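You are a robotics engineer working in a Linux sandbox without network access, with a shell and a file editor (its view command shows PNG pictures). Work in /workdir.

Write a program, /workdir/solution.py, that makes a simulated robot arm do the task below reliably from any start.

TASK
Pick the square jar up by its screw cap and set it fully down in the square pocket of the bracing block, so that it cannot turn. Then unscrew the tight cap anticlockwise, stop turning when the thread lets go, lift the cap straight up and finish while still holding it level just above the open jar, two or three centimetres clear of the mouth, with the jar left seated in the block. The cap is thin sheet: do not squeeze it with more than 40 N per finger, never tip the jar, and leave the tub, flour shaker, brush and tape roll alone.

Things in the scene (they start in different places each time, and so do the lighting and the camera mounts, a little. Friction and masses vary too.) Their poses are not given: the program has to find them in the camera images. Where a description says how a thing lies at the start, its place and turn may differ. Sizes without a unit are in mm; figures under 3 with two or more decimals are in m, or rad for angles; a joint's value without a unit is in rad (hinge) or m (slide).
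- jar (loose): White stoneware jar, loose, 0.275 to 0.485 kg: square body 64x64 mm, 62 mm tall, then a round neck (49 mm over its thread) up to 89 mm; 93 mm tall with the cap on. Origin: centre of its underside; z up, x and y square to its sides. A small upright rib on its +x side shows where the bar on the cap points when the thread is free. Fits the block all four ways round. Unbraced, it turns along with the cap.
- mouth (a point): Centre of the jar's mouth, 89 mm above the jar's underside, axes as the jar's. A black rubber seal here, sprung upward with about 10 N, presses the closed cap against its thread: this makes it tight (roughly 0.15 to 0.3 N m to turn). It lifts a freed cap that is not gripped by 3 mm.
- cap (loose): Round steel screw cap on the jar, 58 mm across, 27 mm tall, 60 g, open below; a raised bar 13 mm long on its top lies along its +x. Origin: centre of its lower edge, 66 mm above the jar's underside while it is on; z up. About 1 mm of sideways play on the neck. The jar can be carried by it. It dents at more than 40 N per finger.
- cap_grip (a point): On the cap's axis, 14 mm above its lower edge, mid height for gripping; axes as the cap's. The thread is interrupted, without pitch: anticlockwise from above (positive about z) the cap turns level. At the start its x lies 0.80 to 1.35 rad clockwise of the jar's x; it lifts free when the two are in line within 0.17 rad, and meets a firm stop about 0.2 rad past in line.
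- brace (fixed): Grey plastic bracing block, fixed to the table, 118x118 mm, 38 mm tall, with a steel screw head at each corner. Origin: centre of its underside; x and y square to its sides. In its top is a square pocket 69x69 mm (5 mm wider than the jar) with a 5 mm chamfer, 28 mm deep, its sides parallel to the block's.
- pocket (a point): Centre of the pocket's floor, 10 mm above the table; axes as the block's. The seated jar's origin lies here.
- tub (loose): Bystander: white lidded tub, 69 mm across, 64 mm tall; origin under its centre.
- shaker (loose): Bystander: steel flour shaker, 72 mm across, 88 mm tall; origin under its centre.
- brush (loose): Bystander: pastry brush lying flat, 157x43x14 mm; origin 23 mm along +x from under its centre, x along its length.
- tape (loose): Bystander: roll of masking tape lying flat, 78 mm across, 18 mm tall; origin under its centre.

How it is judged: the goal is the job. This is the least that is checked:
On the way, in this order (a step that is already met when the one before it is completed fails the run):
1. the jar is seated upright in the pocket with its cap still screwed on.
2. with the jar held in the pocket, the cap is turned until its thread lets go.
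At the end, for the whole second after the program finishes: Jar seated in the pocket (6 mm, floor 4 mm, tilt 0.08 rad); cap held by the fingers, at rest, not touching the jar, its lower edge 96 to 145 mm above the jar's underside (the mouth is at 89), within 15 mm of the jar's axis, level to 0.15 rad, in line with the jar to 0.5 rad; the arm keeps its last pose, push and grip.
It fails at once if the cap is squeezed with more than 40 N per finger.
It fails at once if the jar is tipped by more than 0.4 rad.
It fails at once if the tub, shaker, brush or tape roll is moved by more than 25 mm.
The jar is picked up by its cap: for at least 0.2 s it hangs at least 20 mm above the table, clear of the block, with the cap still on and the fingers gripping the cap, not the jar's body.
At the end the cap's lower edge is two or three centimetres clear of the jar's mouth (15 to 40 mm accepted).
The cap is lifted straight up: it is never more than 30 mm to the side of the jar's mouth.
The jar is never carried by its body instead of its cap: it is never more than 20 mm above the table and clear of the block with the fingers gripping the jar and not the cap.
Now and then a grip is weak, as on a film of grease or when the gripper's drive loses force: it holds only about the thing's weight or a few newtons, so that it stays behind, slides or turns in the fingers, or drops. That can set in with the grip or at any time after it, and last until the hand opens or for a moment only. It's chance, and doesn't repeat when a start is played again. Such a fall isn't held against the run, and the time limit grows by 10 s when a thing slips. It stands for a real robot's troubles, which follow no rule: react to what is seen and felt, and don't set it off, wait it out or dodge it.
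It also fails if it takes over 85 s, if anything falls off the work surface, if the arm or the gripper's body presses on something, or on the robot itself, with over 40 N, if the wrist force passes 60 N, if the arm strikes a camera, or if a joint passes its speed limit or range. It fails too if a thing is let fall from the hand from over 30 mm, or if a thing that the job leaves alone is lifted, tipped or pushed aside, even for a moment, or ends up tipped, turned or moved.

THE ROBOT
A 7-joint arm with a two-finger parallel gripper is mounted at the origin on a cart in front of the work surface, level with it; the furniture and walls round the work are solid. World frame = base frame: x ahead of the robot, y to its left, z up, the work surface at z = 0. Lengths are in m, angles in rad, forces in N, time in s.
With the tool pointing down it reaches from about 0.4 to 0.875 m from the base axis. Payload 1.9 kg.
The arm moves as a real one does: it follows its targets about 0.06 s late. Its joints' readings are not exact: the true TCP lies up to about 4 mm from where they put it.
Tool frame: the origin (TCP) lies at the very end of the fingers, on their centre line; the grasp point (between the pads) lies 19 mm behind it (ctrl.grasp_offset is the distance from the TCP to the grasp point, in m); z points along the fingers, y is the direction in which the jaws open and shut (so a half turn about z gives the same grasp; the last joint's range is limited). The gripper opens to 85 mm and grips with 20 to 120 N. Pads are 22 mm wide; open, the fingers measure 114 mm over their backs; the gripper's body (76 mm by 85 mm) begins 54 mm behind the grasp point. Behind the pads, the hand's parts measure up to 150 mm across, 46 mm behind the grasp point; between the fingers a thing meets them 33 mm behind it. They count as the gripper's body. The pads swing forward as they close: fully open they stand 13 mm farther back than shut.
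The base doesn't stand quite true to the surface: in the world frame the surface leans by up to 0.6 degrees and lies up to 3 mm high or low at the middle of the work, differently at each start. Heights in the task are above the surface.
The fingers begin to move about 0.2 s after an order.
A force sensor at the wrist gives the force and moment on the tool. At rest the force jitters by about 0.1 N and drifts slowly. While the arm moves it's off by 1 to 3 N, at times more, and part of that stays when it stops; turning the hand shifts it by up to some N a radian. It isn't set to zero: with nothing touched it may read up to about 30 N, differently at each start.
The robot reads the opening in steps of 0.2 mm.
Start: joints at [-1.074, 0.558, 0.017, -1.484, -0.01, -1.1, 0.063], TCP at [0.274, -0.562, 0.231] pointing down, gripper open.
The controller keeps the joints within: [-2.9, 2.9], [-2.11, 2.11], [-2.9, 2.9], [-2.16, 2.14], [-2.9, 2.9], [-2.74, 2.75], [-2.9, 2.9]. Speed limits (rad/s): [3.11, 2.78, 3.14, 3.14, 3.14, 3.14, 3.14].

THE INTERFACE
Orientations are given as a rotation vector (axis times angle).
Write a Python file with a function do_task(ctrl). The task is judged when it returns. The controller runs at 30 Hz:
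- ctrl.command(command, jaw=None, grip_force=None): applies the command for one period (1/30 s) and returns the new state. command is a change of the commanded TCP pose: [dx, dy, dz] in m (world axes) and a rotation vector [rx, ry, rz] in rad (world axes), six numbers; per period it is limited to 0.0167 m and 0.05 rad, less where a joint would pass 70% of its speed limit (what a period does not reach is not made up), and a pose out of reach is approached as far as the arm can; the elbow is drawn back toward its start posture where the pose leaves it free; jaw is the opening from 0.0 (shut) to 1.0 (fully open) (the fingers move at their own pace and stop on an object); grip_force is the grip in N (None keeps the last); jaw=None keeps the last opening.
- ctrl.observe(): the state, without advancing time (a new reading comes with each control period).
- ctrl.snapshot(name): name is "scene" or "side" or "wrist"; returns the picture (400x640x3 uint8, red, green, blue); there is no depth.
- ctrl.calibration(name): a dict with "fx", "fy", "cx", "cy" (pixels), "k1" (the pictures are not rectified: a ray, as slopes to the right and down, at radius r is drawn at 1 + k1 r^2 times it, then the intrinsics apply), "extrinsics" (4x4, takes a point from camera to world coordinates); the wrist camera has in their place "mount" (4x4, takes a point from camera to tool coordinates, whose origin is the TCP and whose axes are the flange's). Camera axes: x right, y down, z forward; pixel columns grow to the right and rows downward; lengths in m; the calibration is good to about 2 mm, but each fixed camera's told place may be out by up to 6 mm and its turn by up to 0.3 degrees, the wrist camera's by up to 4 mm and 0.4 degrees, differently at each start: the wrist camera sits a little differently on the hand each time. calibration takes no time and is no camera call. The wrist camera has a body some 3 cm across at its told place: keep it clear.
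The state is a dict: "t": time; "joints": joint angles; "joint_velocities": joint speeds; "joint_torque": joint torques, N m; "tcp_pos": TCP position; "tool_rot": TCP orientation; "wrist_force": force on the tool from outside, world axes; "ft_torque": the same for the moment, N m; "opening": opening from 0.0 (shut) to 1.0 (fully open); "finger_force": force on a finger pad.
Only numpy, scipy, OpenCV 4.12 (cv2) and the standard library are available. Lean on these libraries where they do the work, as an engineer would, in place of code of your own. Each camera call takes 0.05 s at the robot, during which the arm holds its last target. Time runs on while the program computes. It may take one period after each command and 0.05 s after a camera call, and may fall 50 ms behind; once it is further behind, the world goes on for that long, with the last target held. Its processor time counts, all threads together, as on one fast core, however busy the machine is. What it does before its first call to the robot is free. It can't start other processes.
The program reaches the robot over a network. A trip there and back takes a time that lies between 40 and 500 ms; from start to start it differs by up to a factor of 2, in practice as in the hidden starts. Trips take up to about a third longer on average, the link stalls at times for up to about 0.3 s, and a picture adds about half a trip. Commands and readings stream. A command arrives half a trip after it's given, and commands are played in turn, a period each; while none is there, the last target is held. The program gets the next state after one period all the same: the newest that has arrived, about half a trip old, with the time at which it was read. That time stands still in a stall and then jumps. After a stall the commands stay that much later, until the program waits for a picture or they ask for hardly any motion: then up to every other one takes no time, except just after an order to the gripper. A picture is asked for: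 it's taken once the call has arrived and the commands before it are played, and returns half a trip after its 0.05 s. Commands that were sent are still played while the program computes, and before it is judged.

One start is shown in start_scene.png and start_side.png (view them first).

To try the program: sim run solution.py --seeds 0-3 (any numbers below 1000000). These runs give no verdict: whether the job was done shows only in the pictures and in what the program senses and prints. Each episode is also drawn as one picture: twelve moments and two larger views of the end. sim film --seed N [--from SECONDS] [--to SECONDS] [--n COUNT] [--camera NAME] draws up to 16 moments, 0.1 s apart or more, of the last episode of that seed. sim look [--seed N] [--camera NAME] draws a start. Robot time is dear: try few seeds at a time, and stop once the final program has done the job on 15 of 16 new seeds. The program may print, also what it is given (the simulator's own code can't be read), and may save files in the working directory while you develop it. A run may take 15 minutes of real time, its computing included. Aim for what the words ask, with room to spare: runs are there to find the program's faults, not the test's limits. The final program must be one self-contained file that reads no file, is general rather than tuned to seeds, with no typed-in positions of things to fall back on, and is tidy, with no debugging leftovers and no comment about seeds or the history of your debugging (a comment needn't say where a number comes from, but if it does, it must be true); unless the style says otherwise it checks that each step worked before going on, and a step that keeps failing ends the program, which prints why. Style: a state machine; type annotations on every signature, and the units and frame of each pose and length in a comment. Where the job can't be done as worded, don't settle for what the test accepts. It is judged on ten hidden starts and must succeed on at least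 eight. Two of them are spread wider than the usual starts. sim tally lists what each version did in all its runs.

View /workdir/start_scene.png

View /workdir/start_side.png

```bash
cd /workdir; ls -la; sim --help; sim run --help; sim look --help; sim film --help; nproc; python3 -V
```

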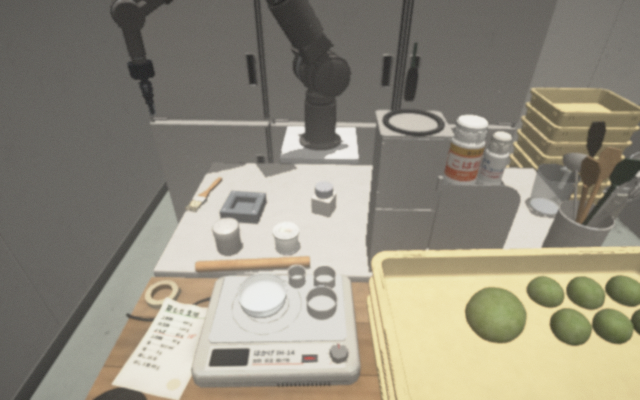

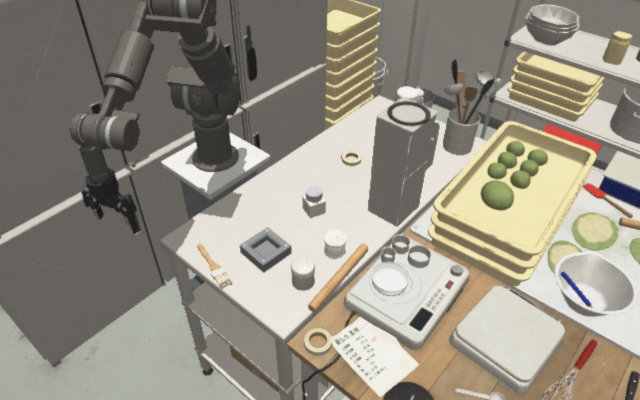

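```text
total 776
drwxr-xr-x  3 agent agent   4096 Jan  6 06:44 .
drwxr-xr-x 23 root  root    4096 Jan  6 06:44 ..
drwxr-xr-x  2 agent agent   4096 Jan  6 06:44 pics
-rw-r--r--  1 agent agent 358976 Jan  1  1970 start_scene.png
-rw-r--r--  1 agent agent 418691 Jan  1  1970 start_side.png
usage: sim [-h] {run,look,film,tally} ...

positional arguments:
  {run,look,film,tally}

options:
  -h, --help            show this help message and exit
usage: sim run [-h] [--seeds SEEDS] [--film] program

positional arguments:
  program

options:
  -h, --help     show this help message and exit
  --seeds SEEDS
  --film
usage: sim look [-h] [--seed SEED] [--camera CAMERA]

options:
  -h, --help       show this help message and exit
  --seed SEED
  --camera CAMERA
usage: sim film [-h] [--seed SEED] [--from START] [--to STOP] [--n N]
                [--camera CAMERA]

options:
  -h, --help       show this help message and exit
  --seed SEED
  --from START
  --to STOP
  --n N
  --camera CAMERA
4
Python 3.13.15
```

```bash
cd /workdir; for s in 1 2 3 4 5 6; do sim look --seed $s; done; ls pics; sim look --seed 1 --camera wrist; python3 -c "import matplotlib, PIL"; sim tally
```

```text
picture: /workdir/pics/look_1.png
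picture: /workdir/pics/look_2.png
picture: /workdir/pics/look_3.png
picture: /workdir/pics/look_4.png
picture: /workdir/pics/look_5.png
picture: /workdir/pics/look_6.png
look_1.png
look_2.png
look_3.png
look_4.png
look_5.png
look_6.png
picture: /workdir/pics/look_7.png
no runs yet
Traceback (most recent call last):
  File "<string>", line 1, in <module>
    import matplotlib, PIL
ModuleNotFoundError: No module named 'matplotlib'
```

```bash
cd /workdir; python3 -c "
import cv2,numpy as np
im=[cv2.imread(f'pics/look_{i}.png') for i in range(1,8)]
print([i.shape for i in im])
cv2.imwrite('m.png',np.vstack([np.hstack(im[0:2]),np.hstack(im[2:4]),np.hstack(im[4:6])]))
"
```

View /workdir/m.png

View /workdir/pics/look_7.png

```text
[(400, 640, 3), (400, 640, 3), (400, 640, 3), (400, 640, 3), (400, 640, 3), (400, 640, 3), (400, 640, 3)]
```

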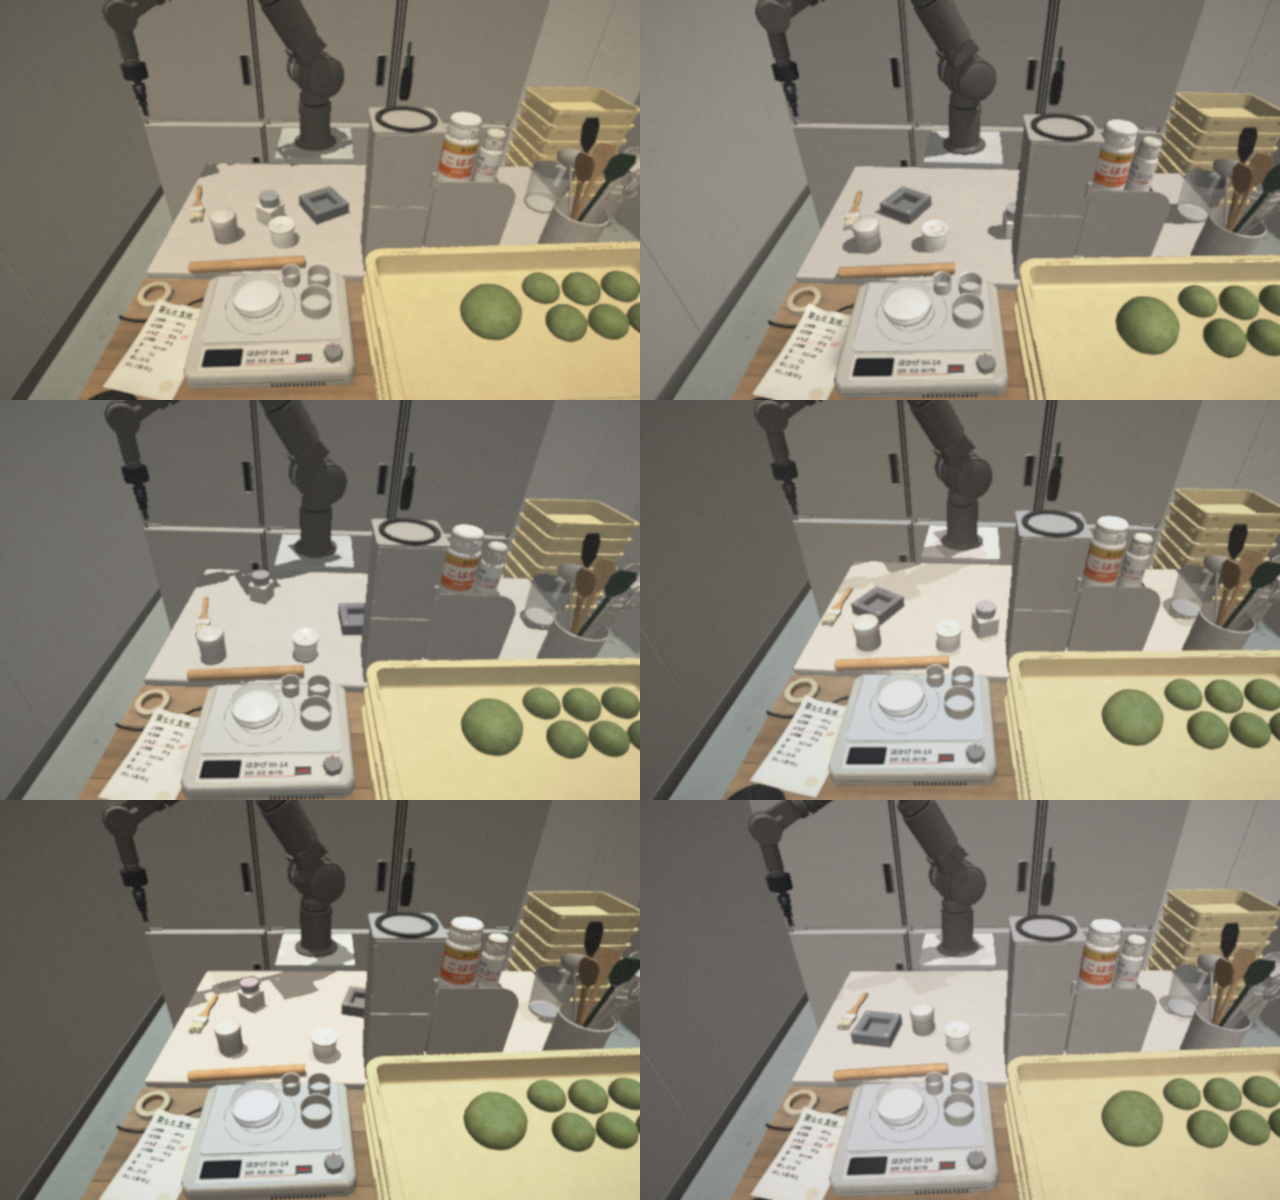

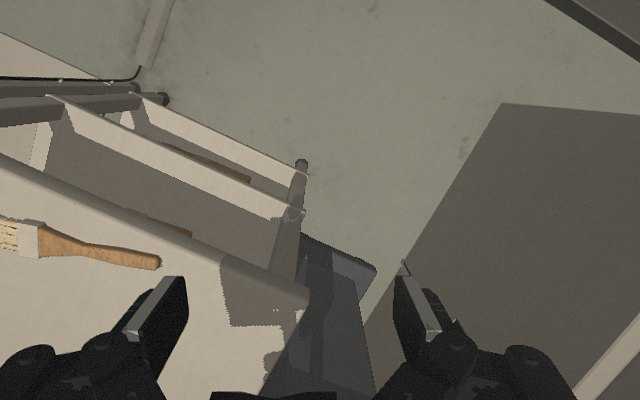

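```bash
cd /workdir; rm pics/*; for s in $(seq 1 24); do sim look --seed $s --camera side; done | tail -3; ls pics; cat > probe0.py <<'E'
import numpy as np
def do_task(ctrl):
    np.set_printoptions(precision=4,suppress=True)
    for n in ("scene","side","wrist"): print(n, ctrl.calibration(n))
    print(ctrl.observe(), ctrl.grasp_offset)
    print([a for a in dir(ctrl) if not a.startswith('_')])
E
sim run probe0.py --seeds 1
```

```text
picture: /workdir/pics/look_29.png
picture: /workdir/pics/look_30.png
picture: /workdir/pics/look_31.png
look_10.png
look_11.png
look_12.png
look_13.png
look_14.png
look_15.png
look_16.png
look_17.png
look_18.png
look_19.png
look_20.png
look_21.png
look_22.png
look_23.png
look_24.png
look_25.png
look_26.png
look_27.png
look_28.png
look_29.png
look_30.png
look_31.png
look_8.png
look_9.png
seed 1: ran (1.3 s)
  peaks (forces smoothed over 0.04 s; joint_speed as a share of its limit): {'wrist_N': 0.03, 'joint_speed': 0.0}
  printed:
    scene {'fx': 368.7994199944348, 'fy': 368.7994199944348, 'cx': 321.9647126083249, 'cy': 194.06250531776843, 'k1': -0.013060100927200662, 'extrinsics': array([[-0.0213,  0.5582, -0.8294,  1.46  ],
           [ 0.9998,  0.0131, -0.0169,  0.0595],
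           [ 0.0014, -0.8296, -0.5584,  0.7005],
           [ 0.    ,  0.    ,  0.    ,  1.    ]])}
    side {'fx': 509.1704954009217, 'fy': 509.1704954009217, 'cx': 316.58580190070495, 'cy': 195.95948630509605, 'k1': -0.024617930503433937, 'extrinsics': array([[ 0.7379,  0.4443, -0.508 ,  1.3924],
           [ 0.6747, -0.5033,  0.5399, -0.9497],
           [-0.0158, -0.7412, -0.6711,  1.2592],
           [ 0.    ,  0.    ,  0.    ,  1.    ]])}
    wrist {'fx': 359.91492770178365, 'fy': 359.91492770178365, 'cx': 314.6369777246648, 'cy': 203.26679530347246, 'k1': -0.04124978796786273, 'mount': array([[ 0.0005, -0.9496, -0.3135,  0.0803],
           [ 1.    ,  0.0006,  0.    ,  0.0075],
           [ 0.0002, -0.3135,  0.9496, -0.142 ],
           [ 0.    ,  0.    ,  0.    ,  1.    ]])}
    {'t': 0.0, 'joints': array([-1.0738,  0.5589,  0.0174, -1.4848, -0.0102, -1.0996,  0.0626]), 'joint_velocities': array([-0.0021, -0.0002,  0.0025,  0.0018,  0.0016,  0.0021,  0.001 ]), 'joint_torque': array([  0.3499, -50.6836,  -2.3324,  15.0021,  -0.7015,   0.0153,
             0.0055]), 'tcp_pos': array([ 0.2739, -0.5614,  0.2304]), 'tool_rot': array([-2.6635,  1.6643,  0.0022]), 'wrist_force': array([ 1.4936, -9.5594, -4.3313]), 'ft_torque': array([ 0.0277, -0.0067,  0.0019]), 'finger_force': 0.0, 'opening': 0.9996955503512881} 0.0187
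    ['MotionError', 'calibration', 'command', 'grasp_offset', 'observe', 'snapshot']
1 run
```

```bash
cd /workdir; python3 -c "
import cv2,numpy as np
im=[cv2.resize(cv2.imread(f'pics/look_{i}.png')[90:330,150:470],None,fx=1.25,fy=1.25,interpolation=cv2.INTER_CUBIC) for i in range(8,32)]
cv2.imwrite('m.png',np.vstack([np.hstack(im[i:i+4]) for i in range(0,12,4)]))
cv2.imwrite('m2.png',np.vstack([np.hstack(im[i:i+4]) for i in range(12,24,4)]))
"
```

View /workdir/m.png

View /workdir/m2.png

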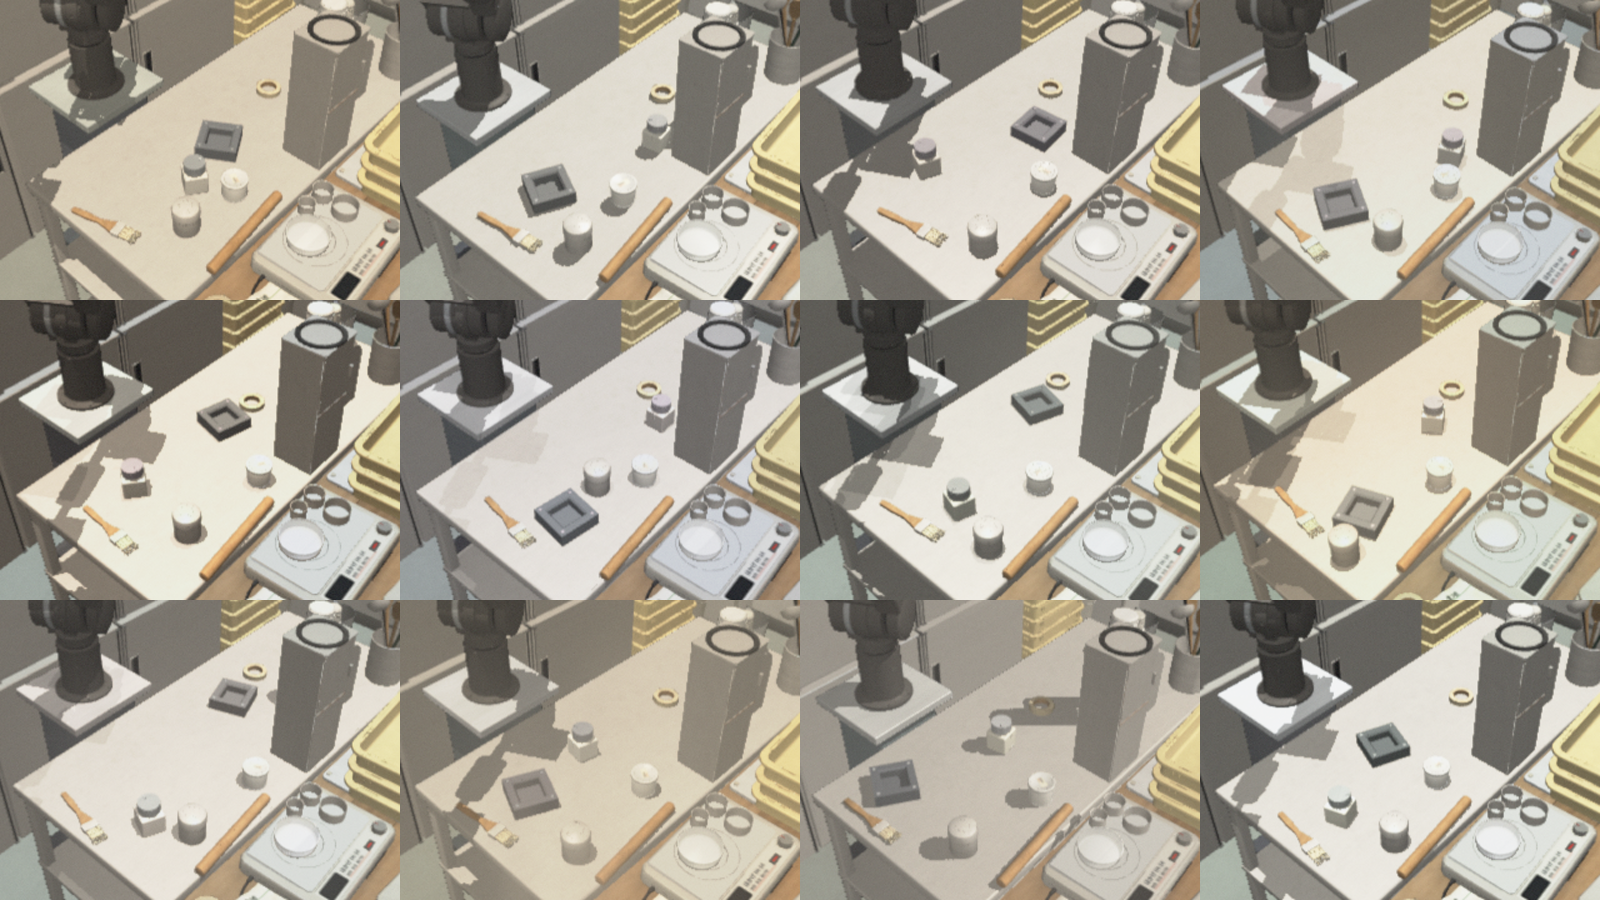

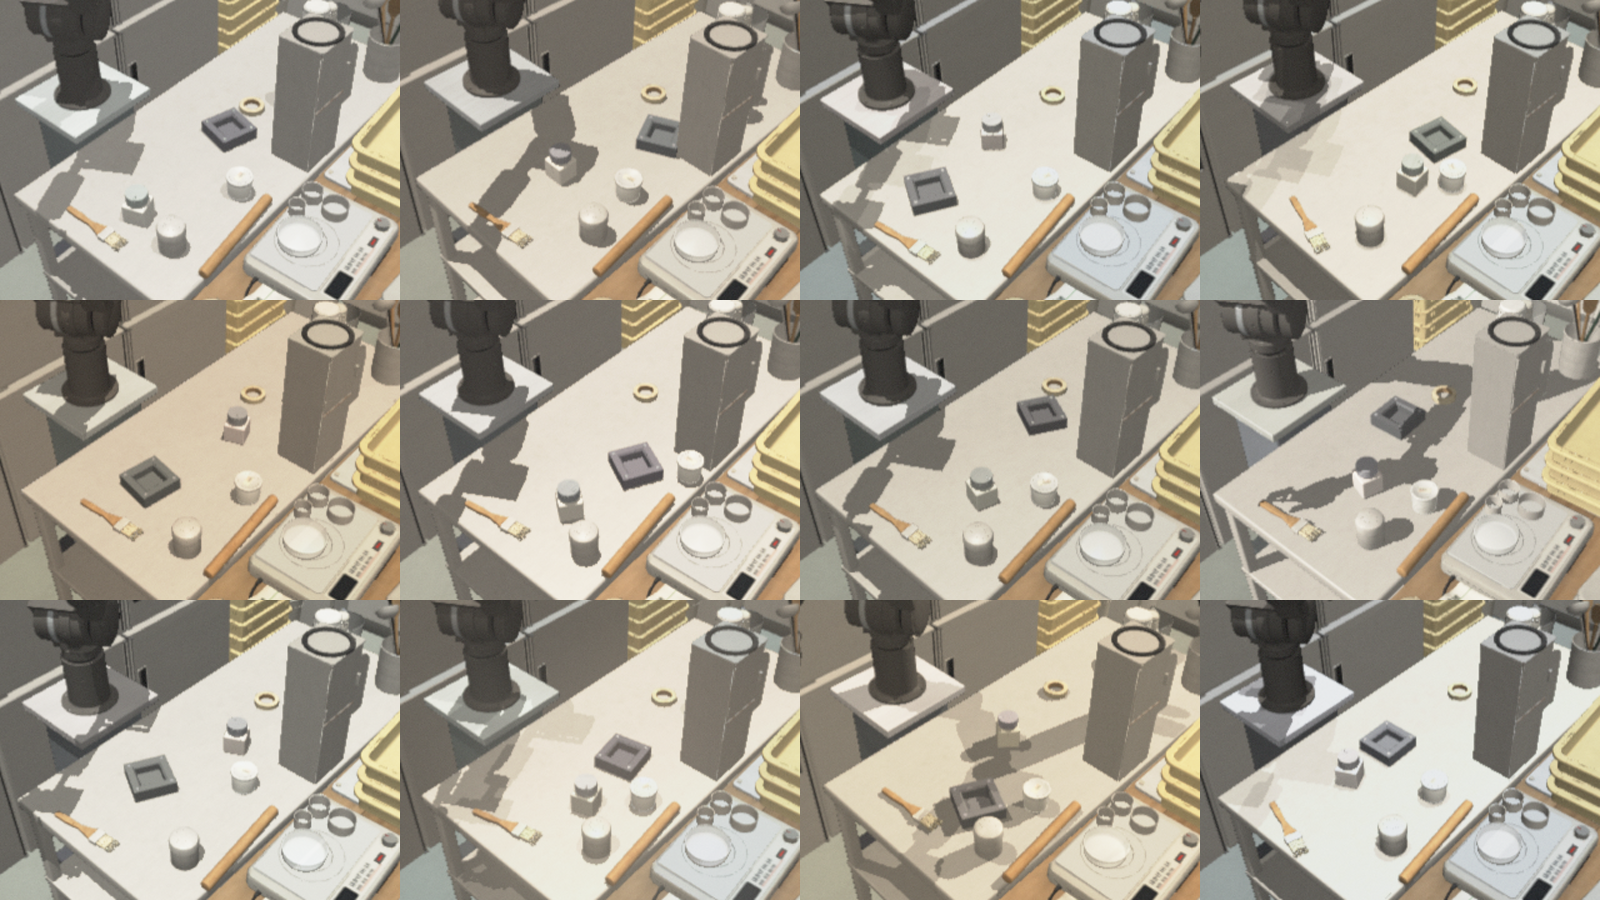

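```bash
cd /workdir; cat > geo.py <<'E'
import numpy as np, cv2
side=dict(fx=509.17,cx=316.59,cy=195.96,k1=-0.0246,T=np.array([[ 0.7379,0.4443,-0.508,1.3924],[0.6747,-0.5033,0.5399,-0.9497],[-0.0158,-0.7412,-0.6711,1.2592],[0,0,0,1]]))
scene=dict(fx=368.8,cx=321.96,cy=194.06,k1=-0.013,T=np.array([[-0.0213,0.5582,-0.8294,1.46],[0.9998,0.0131,-0.0169,0.0595],[0.0014,-0.8296,-0.5584,0.7005],[0,0,0,1]]))
def ray(c,u,v):
    d=np.array([(u-c['cx'])/c['fx'],(v-c['cy'])/c['fx']]);p=d.copy()
    for _ in range(5):p=d/(1+c['k1']*p@p)
    return c['T'][:3,3],c['T'][:3,:3]@np.r_[p,1]
def bp(c,u,v,z):
    o,d=ray(c,u,v);return o+d*(z-o[2])/d[2]
if __name__=='__main__':
  np.set_printoptions(precision=3,suppress=True)
  f=lambda x,y,z:bp(side,150+(x%400)/1.25,90+(y%300)/1.25,z)
  print('box base',f(284,150,0),f(320,168,0),f(350,140,0))
  for z in (.28,.3,.32,.34,.36): print(z,f(297,32,z),f(337,52,z),f(370,28,z),f(330,10,z))
  print('table',f(25,190,0),f(290,30,0),f(200,290,0))
  print('jars');
  for p in [(194,163),(657,123),(925,146),(1451,137),(132,466),(661,402),(958,487),(1433,404),(149,802),(582,730),(1001,722),(1340,795),(137,193),(560,153),(991,120),(1411,161),(1008,717)]:print(f(*p,.093))
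  print('blocks')
  for p in [(218,137),(548,185),(1038,124),(1340,200),(224,415),(566,512),(1037,400),(1363,508),(233,692),(530,790),(895,778),(660,131),(635,462)]:print(f(*p,.038))
  print('tub',f(235,178,.064),f(690,462,.064),'shaker',f(186,208,.088),f(597,469,.088),f(1344,538,.088))
E
python3 geo.py; python3 -c "
import cv2
a=cv2.imread('pics/look_8.png');cv2.imwrite('m.png',cv2.resize(a[40:330,150:520],None,fx=4,fy=4,interpolation=cv2.INTER_CUBIC))"
```

View /workdir/m.png

```text
box base [0.652 0.151 0.   ] [0.77 0.16 0.  ] [0.769 0.311 0.   ]
0.28 [0.556 0.307 0.28 ] [0.693 0.299 0.28 ] [0.697 0.457 0.28 ] [0.559 0.463 0.28 ]
0.3 [0.573 0.281 0.3  ] [0.707 0.274 0.3  ] [0.711 0.428 0.3  ] [0.576 0.434 0.3  ]
0.32 [0.59  0.255 0.32 ] [0.721 0.248 0.32 ] [0.725 0.399 0.32 ] [0.593 0.405 0.32 ]
0.34 [0.607 0.23  0.34 ] [0.736 0.223 0.34 ] [0.739 0.371 0.34 ] [0.61  0.376 0.34 ]
0.36 [0.624 0.204 0.36 ] [0.75  0.197 0.36 ] [0.753 0.342 0.36 ] [0.627 0.347 0.36 ]
table [ 0.224 -0.436  0.   ] [0.29 0.66 0.  ] [ 0.792 -0.351  0.   ]
jars
[ 0.562 -0.123  0.093]
[0.585 0.107 0.093]
[ 0.379 -0.199  0.093]
[0.609 0.052 0.093]
[ 0.449 -0.238  0.093]
[0.535 0.185 0.093]
[ 0.553 -0.245  0.093]
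[0.481 0.125 0.093]
[ 0.572 -0.294  0.093]
[ 0.449 -0.052  0.093]
[0.465 0.007 0.093]
[ 0.539 -0.293  0.093]
[ 0.528 -0.293  0.093]
[ 0.469 -0.156  0.093]
[ 0.439 -0.005  0.093]
[ 0.59  -0.088  0.093]
[0.466 0.036 0.093]
blocks
[0.502 0.037 0.038]
[ 0.488 -0.224  0.038]
[0.508 0.117 0.038]
[ 0.511 -0.274  0.038]
[0.451 0.12  0.038]
[ 0.59  -0.258  0.038]
[0.435 0.198 0.038]
[ 0.574 -0.253  0.038]
[0.4   0.22  0.038]
[ 0.466 -0.267  0.038]
[ 0.364 -0.3    0.038]
[0.575 0.135 0.038]
[ 0.603 -0.007  0.038]
tub [ 0.658 -0.072  0.064] [0.729 0.069 0.064] shaker [ 0.65  -0.245  0.088] [ 0.579 -0.13   0.088] [ 0.641 -0.376  0.088]
```

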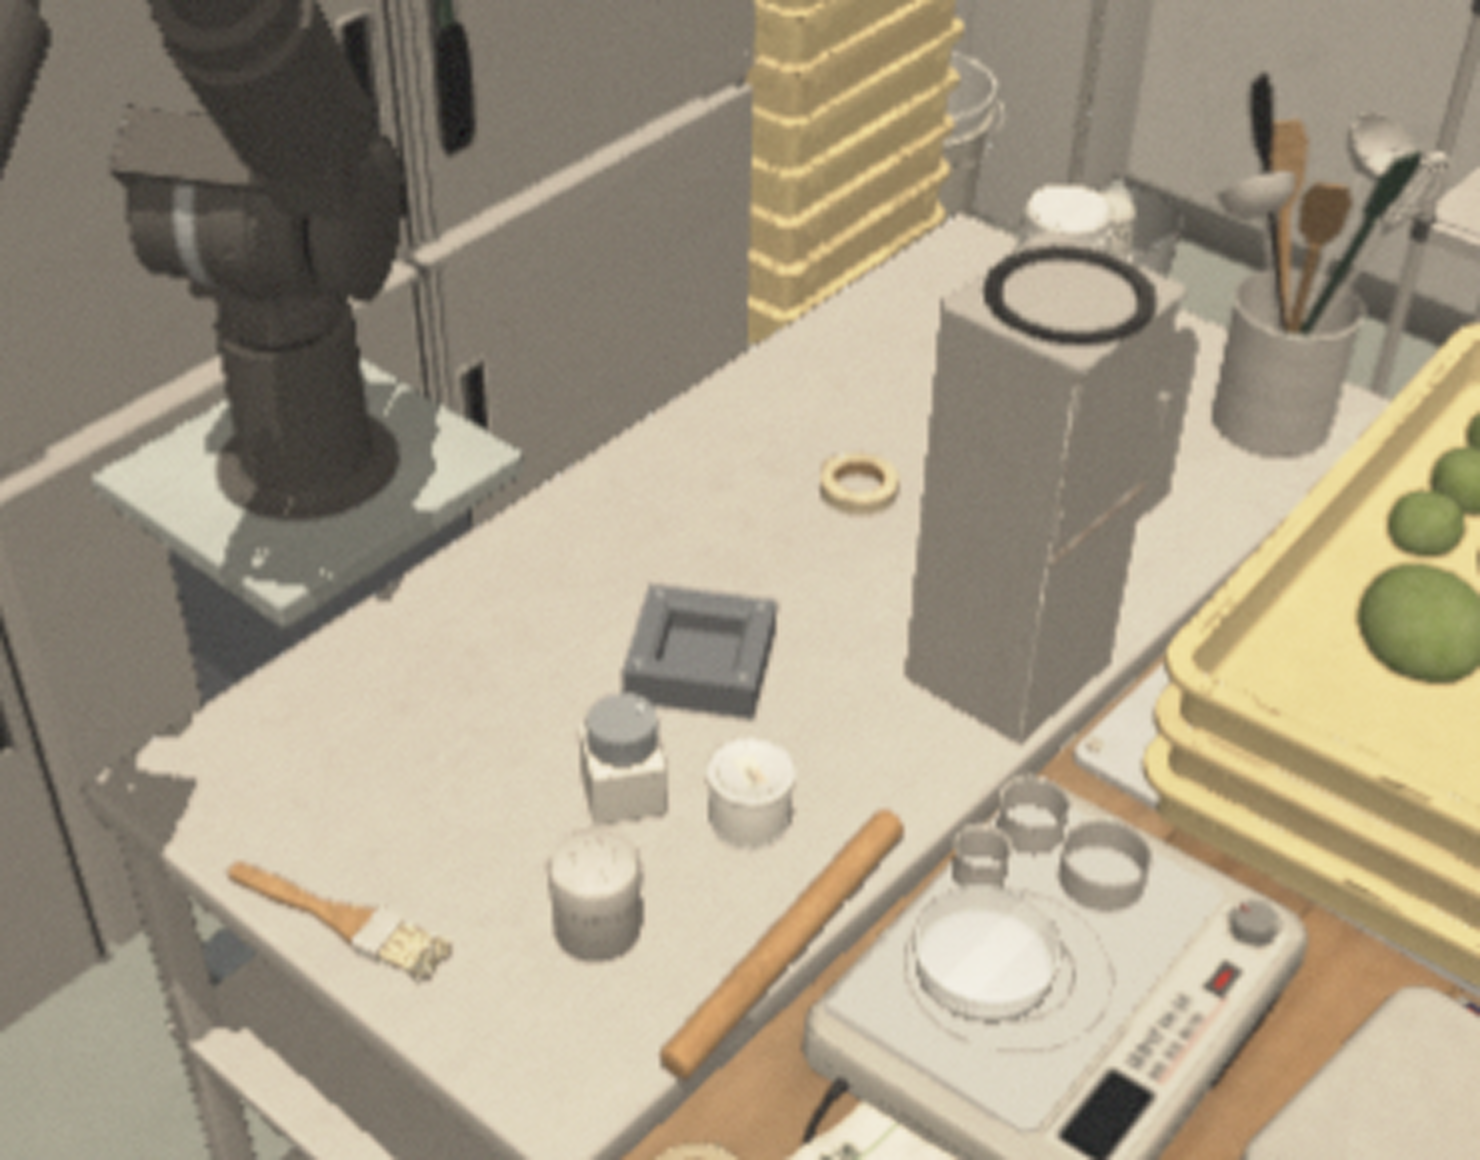

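```bash
cd /workdir; mkdir -p data; cat > probe1.py <<'E'
import numpy as np, pickle, time
from scipy.spatial.transform import Rotation as R
def down(yaw): return R.from_euler('z',yaw)*R.from_euler('x',np.pi)
def do_task(ctrl):
    np.set_printoptions(precision=4,suppress=True)
    cal={n:ctrl.calibration(n) for n in ("scene","side","wrist")}
    s=ctrl.observe(); P=[s['tcp_pos'].copy(),R.from_rotvec(s['tool_rot'])]
    shots=[];log=[]
    def move(p,r,v=.3,w=1.2):
        p=np.array(p);d=p-P[0];rv=(r*P[1].inv()).as_rotvec()
        n=int(30*1.5*max(np.linalg.norm(d)/v,np.linalg.norm(rv)/w,.2))
        u=np.linspace(0,1,n+1);u=np.diff(3*u*u-2*u**3)
        for k in u: log.append(ctrl.command(np.r_[d*k,rv*k]))
        P[0]=p;P[1]=r
    def shot(n):
        for _ in range(8): log.append(ctrl.command(np.zeros(6)))
        im=ctrl.snapshot(n); s=ctrl.command(np.zeros(6)); shots.append((n,im,s))
        print(n,s['t'],s['tcp_pos']-P[0],(R.from_rotvec(s['tool_rot'])*P[1].inv()).as_rotvec(),s['joints'],s['wrist_force'])
    shot('side');shot('scene')
    move([.45,-.36,.36],down(-.6))
    move([.54,-.2,.38],down(0));shot('wrist')
    move([.52,.0,.38],down(0));shot('wrist')
    k=round(cal['wrist']['fx'],3)
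    if k==359.915:
        move([.502,.037,.14],down(-1.5));shot('wrist')
        move([.502,.037,.14],down(-2.6));shot('wrist')
        move([.562,-.123,.17],down(-1.5));shot('wrist')
        move([.562,-.123,.12],down(-1.5));shot('wrist')
    pickle.dump((cal,shots,log),open(f'/workdir/data/p1_{k}.pkl','wb'))
E
sim run probe1.py --seeds 1; ls data pics | head -50
```

```text
seed 1: ran (15.32 s)
  peaks (forces smoothed over 0.04 s; joint_speed as a share of its limit): {'wrist_N': 2.1, 'joint_speed': 0.4}
  printed:
    side 0.5667 [-0. -0.  0.] [-0. -0. -0.] [-1.0738  0.5589  0.0174 -1.4848 -0.0102 -1.0996  0.0626] [ 1.5465 -9.4986 -4.2697]
    scene 1.2417 [-0.  0. -0.] [0. 0. 0.] [-1.0738  0.5589  0.0174 -1.4848 -0.0102 -1.0996  0.0626] [ 1.5392 -9.555  -4.2563]
    wrist 4.35 [-0.0001 -0.0016  0.0012] [-0.0041 -0.001   0.0008] [-0.4665  0.3317  0.2419 -1.4383 -0.0833 -1.3792 -0.2225] [ 1.8272 -7.9706 -4.2181]
    wrist 6.0417 [-0.0005 -0.0008  0.0017] [-0.0005 -0.0025 -0.0019] [-0.0911  0.2278  0.1981 -1.5794 -0.0465 -1.3365  0.1146] [ 1.9281 -8.0782 -4.2741]
    wrist 8.6 [-0.0006  0.0003 -0.0001] [-0.0019  0.0019 -0.002 ] [ 0.2544  0.5151 -0.1541 -1.8795  0.108  -0.7571  1.5432] [ 0.8687 -9.2579 -4.4409]
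    wrist 10.6583 [-0.0015  0.0006 -0.0011] [-0.0005  0.0059 -0.0001] [ 0.373   0.5704 -0.3288 -1.8323  0.2492 -0.7853  2.5144] [-0.1559 -9.1594 -4.3445]
    wrist 12.7333 [ 0.0007 -0.0004  0.001 ] [-0.0016 -0.0009  0.0021] [-0.1665  0.5401  0.0147 -1.6976 -0.0114 -0.9028  1.3511] [ 0.9645 -9.6605 -3.8334]
    wrist 13.725 [ 0.0008 -0.0006  0.0009] [-0.0023  0.0001  0.0005] [-0.1555  0.6094 -0.001  -1.7345 -0.0024 -0.7975  1.3449] [ 1.1946 -9.5549 -4.4602]
seed 1 drawn, picture: /workdir/pics/film_2_1.png
1 run
data:
p1_359.915.pkl

pics:
film_2_1.png
look_10.png
look_11.png
look_12.png
look_13.png
look_14.png
look_15.png
look_16.png
look_17.png
look_18.png
look_19.png
look_20.png
look_21.png
look_22.png
look_23.png
look_24.png
look_25.png
look_26.png
look_27.png
look_28.png
look_29.png
look_30.png
look_31.png
look_8.png
look_9.png
```

```bash
cd /workdir; python3 -c "
import cv2,numpy as np,pickle
cal,sh,log=pickle.load(open('data/p1_359.915.pkl','rb'))
im=[s[1][:,:,::-1] for s in sh[2:]]
cv2.imwrite('m.png',cv2.resize(np.vstack([np.hstack(im[i:i+2]) for i in (0,2,4)]),None,fx=1.4,fy=1.4,interpolation=cv2.INTER_CUBIC))
np.set_printoptions(precision=4,suppress=True,linewidth=200)
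for s in log[90:140]:print(round(s['t'],3),s['tcp_pos'],s['wrist_force'],s['ft_torque'])
"
```

View /workdir/m.png

View /workdir/pics/film_2_1.png

```text
3.775 [ 0.5306 -0.2137  0.3797] [ 2.6253 -7.3894 -4.8838] [ 0.0124  0.0512 -0.1183]
3.808 [ 0.5331 -0.2096  0.381 ] [ 2.2088 -8.3086 -4.2885] [ 0.0037  0.0615 -0.131 ]
3.85 [ 0.5361 -0.2048  0.3825] [ 2.7015 -7.2961 -4.6907] [ 0.0252  0.0392 -0.1233]
3.883 [ 0.5381 -0.2016  0.3834] [ 2.3219 -7.4668 -4.1333] [ 0.0371  0.0165 -0.1189]
3.917 [ 0.5396 -0.1994  0.3838] [ 1.6138 -7.4628 -4.4895] [ 0.0212  0.0392 -0.128 ]
4.383 [ 0.5399 -0.2015  0.3811] [ 1.9406 -7.9104 -4.449 ] [-0.0254  0.0676 -0.1148]
4.425 [ 0.54   -0.2013  0.3811] [ 1.9012 -8.3169 -4.3437] [-0.0203  0.0676 -0.1206]
4.458 [ 0.54   -0.2012  0.3811] [ 1.8161 -8.263  -4.3815] [-0.0237  0.0591 -0.1143]
4.492 [ 0.54   -0.201   0.3811] [ 1.9141 -8.0302 -4.4463] [-0.0104  0.0714 -0.1331]
4.533 [ 0.54   -0.2009  0.3811] [ 1.9624 -8.152  -4.5425] [-0.0295  0.0586 -0.1277]
4.567 [ 0.54   -0.2008  0.381 ] [ 2.0014 -8.1408 -4.532 ] [-0.0283  0.071  -0.1181]
4.583 [ 0.5401 -0.2008  0.381 ] [ 1.9682 -8.3412 -4.323 ] [-0.0376  0.0704 -0.1247]
4.617 [ 0.5401 -0.2005  0.381 ] [ 2.0838 -8.3315 -4.4205] [-0.0318  0.0559 -0.1404]
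4.65 [ 0.54  -0.2    0.381] [ 2.1187 -8.8948 -4.1813] [-0.035   0.074  -0.1248]
4.692 [ 0.5401 -0.1989  0.3809] [ 2.0322 -9.3832 -4.6743] [-0.061   0.0905 -0.1277]
4.725 [ 0.5404 -0.1971  0.3809] [ 1.935  -9.2649 -4.0509] [-0.1025  0.0816 -0.109 ]
4.758 [ 0.5411 -0.1943  0.381 ] [ 2.5327 -8.3536 -4.5134] [-0.0197  0.0431 -0.1185]
4.792 [ 0.5414 -0.1911  0.3812] [ 2.3527 -9.9247 -3.5812] [-0.1316  0.0321 -0.1183]
4.825 [ 0.541  -0.1864  0.3809] [ 2.4952 -9.1814 -4.3005] [-0.1188  0.0445 -0.1148]
4.842 [ 0.5407 -0.1835  0.3806] [ 2.6991 -9.1741 -4.2359] [-0.1097  0.0338 -0.1168]
4.875 [ 0.5399 -0.1768  0.3802] [ 2.7449 -9.0361 -4.2637] [-0.0789  0.0444 -0.1273]
4.917 [ 0.5386 -0.1672  0.3801] [ 1.6516 -8.5274 -5.0229] [-0.0626  0.0664 -0.1275]
4.95 [ 0.5377 -0.1588  0.3804] [ 1.2451 -9.4984 -4.7782] [-0.0533  0.0668 -0.1263]
4.983 [ 0.5369 -0.1499  0.3808] [ 1.3137 -9.53   -3.2053] [-0.0433  0.0564 -0.124 ]
5.017 [ 0.536  -0.1405  0.3812] [ 1.8066 -9.2888 -3.2662] [-0.0361  0.0506 -0.1223]
5.05 [ 0.5351 -0.1309  0.3815] [ 0.9783 -8.6492 -4.4395] [-0.0331  0.0456 -0.12  ]
5.083 [ 0.5341 -0.1211  0.3818] [ 1.4326 -7.5617 -4.2448] [-0.025   0.06   -0.1136]
5.117 [ 0.533  -0.1112  0.3819] [ 2.037  -8.454  -4.2938] [-0.0179  0.0429 -0.1074]
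5.15 [ 0.5319 -0.1014  0.3821] [ 2.1629 -8.6778 -3.8715] [-0.0197  0.0648 -0.1167]
5.192 [ 0.5304 -0.0892  0.3822] [ 2.3071 -8.3474 -3.3013] [-0.013   0.0706 -0.1296]
5.225 [ 0.5293 -0.0797  0.3823] [ 2.2736 -7.0354 -4.1908] [-0.0101  0.0636 -0.1175]
5.25 [ 0.5284 -0.0727  0.3824] [ 1.9775 -7.2781 -5.8154] [-0.0018  0.0623 -0.1296]
5.283 [ 0.5273 -0.0636  0.3825] [ 1.5168 -8.6002 -4.943 ] [ 0.0025  0.071  -0.1234]
5.333 [ 0.5258 -0.0507  0.3826] [ 1.2721 -8.3514 -4.3661] [-0.0007  0.0675 -0.1171]
5.367 [ 0.5249 -0.0426  0.3826] [ 1.6089 -8.3388 -4.5378] [-0.007   0.0652 -0.1211]
5.392 [ 0.5243 -0.0367  0.3826] [ 1.1814 -8.2306 -5.2694] [-0.0006  0.0752 -0.1204]
5.425 [ 0.5236 -0.0292  0.3826] [ 1.835  -8.0644 -5.2339] [ 0.      0.0713 -0.1288]
5.458 [ 0.523  -0.0223  0.3826] [ 2.0949 -7.568  -4.366 ] [ 0.025   0.0762 -0.109 ]
5.475 [ 0.5227 -0.0191  0.3826] [ 1.9789 -7.513  -4.3893] [ 0.018   0.0734 -0.1055]
5.508 [ 0.5222 -0.0134  0.3826] [ 2.0107 -7.5876 -4.0857] [ 0.017   0.0736 -0.1237]
5.542 [ 0.5219 -0.0085  0.3825] [ 2.8199 -7.5209 -3.6748] [ 0.0214  0.0619 -0.132 ]
5.592 [ 0.5215 -0.0027  0.3822] [ 2.0894 -6.91   -4.5083] [ 0.0354  0.0588 -0.1232]
5.625 [ 0.5213 -0.      0.3819] [ 1.4978 -7.1256 -4.2933] [ 0.0257  0.0754 -0.1173]
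6.083 [ 0.5195 -0.0008  0.3817] [ 1.9911 -8.1872 -4.2116] [-0.0198  0.0579 -0.1199]
6.117 [ 0.5195 -0.0008  0.3817] [ 1.892  -8.0029 -4.3201] [-0.0174  0.0555 -0.125 ]
6.142 [ 0.5196 -0.0008  0.3817] [ 1.811  -8.0276 -4.2913] [-0.0083  0.0634 -0.0983]
6.175 [ 0.5196 -0.0008  0.3817] [ 1.767  -8.075  -4.3261] [-0.0241  0.0703 -0.125 ]
6.208 [ 0.5196 -0.0008  0.3817] [ 1.8617 -8.0191 -4.2286] [-0.0064  0.0572 -0.1123]
6.258 [ 0.5196 -0.0008  0.3817] [ 1.7592 -8.     -4.3729] [-0.0213  0.0566 -0.1181]
6.292 [ 0.5196 -0.0006  0.3817] [ 1.9578 -7.8712 -4.4074] [-0.0193  0.0702 -0.1289]
```

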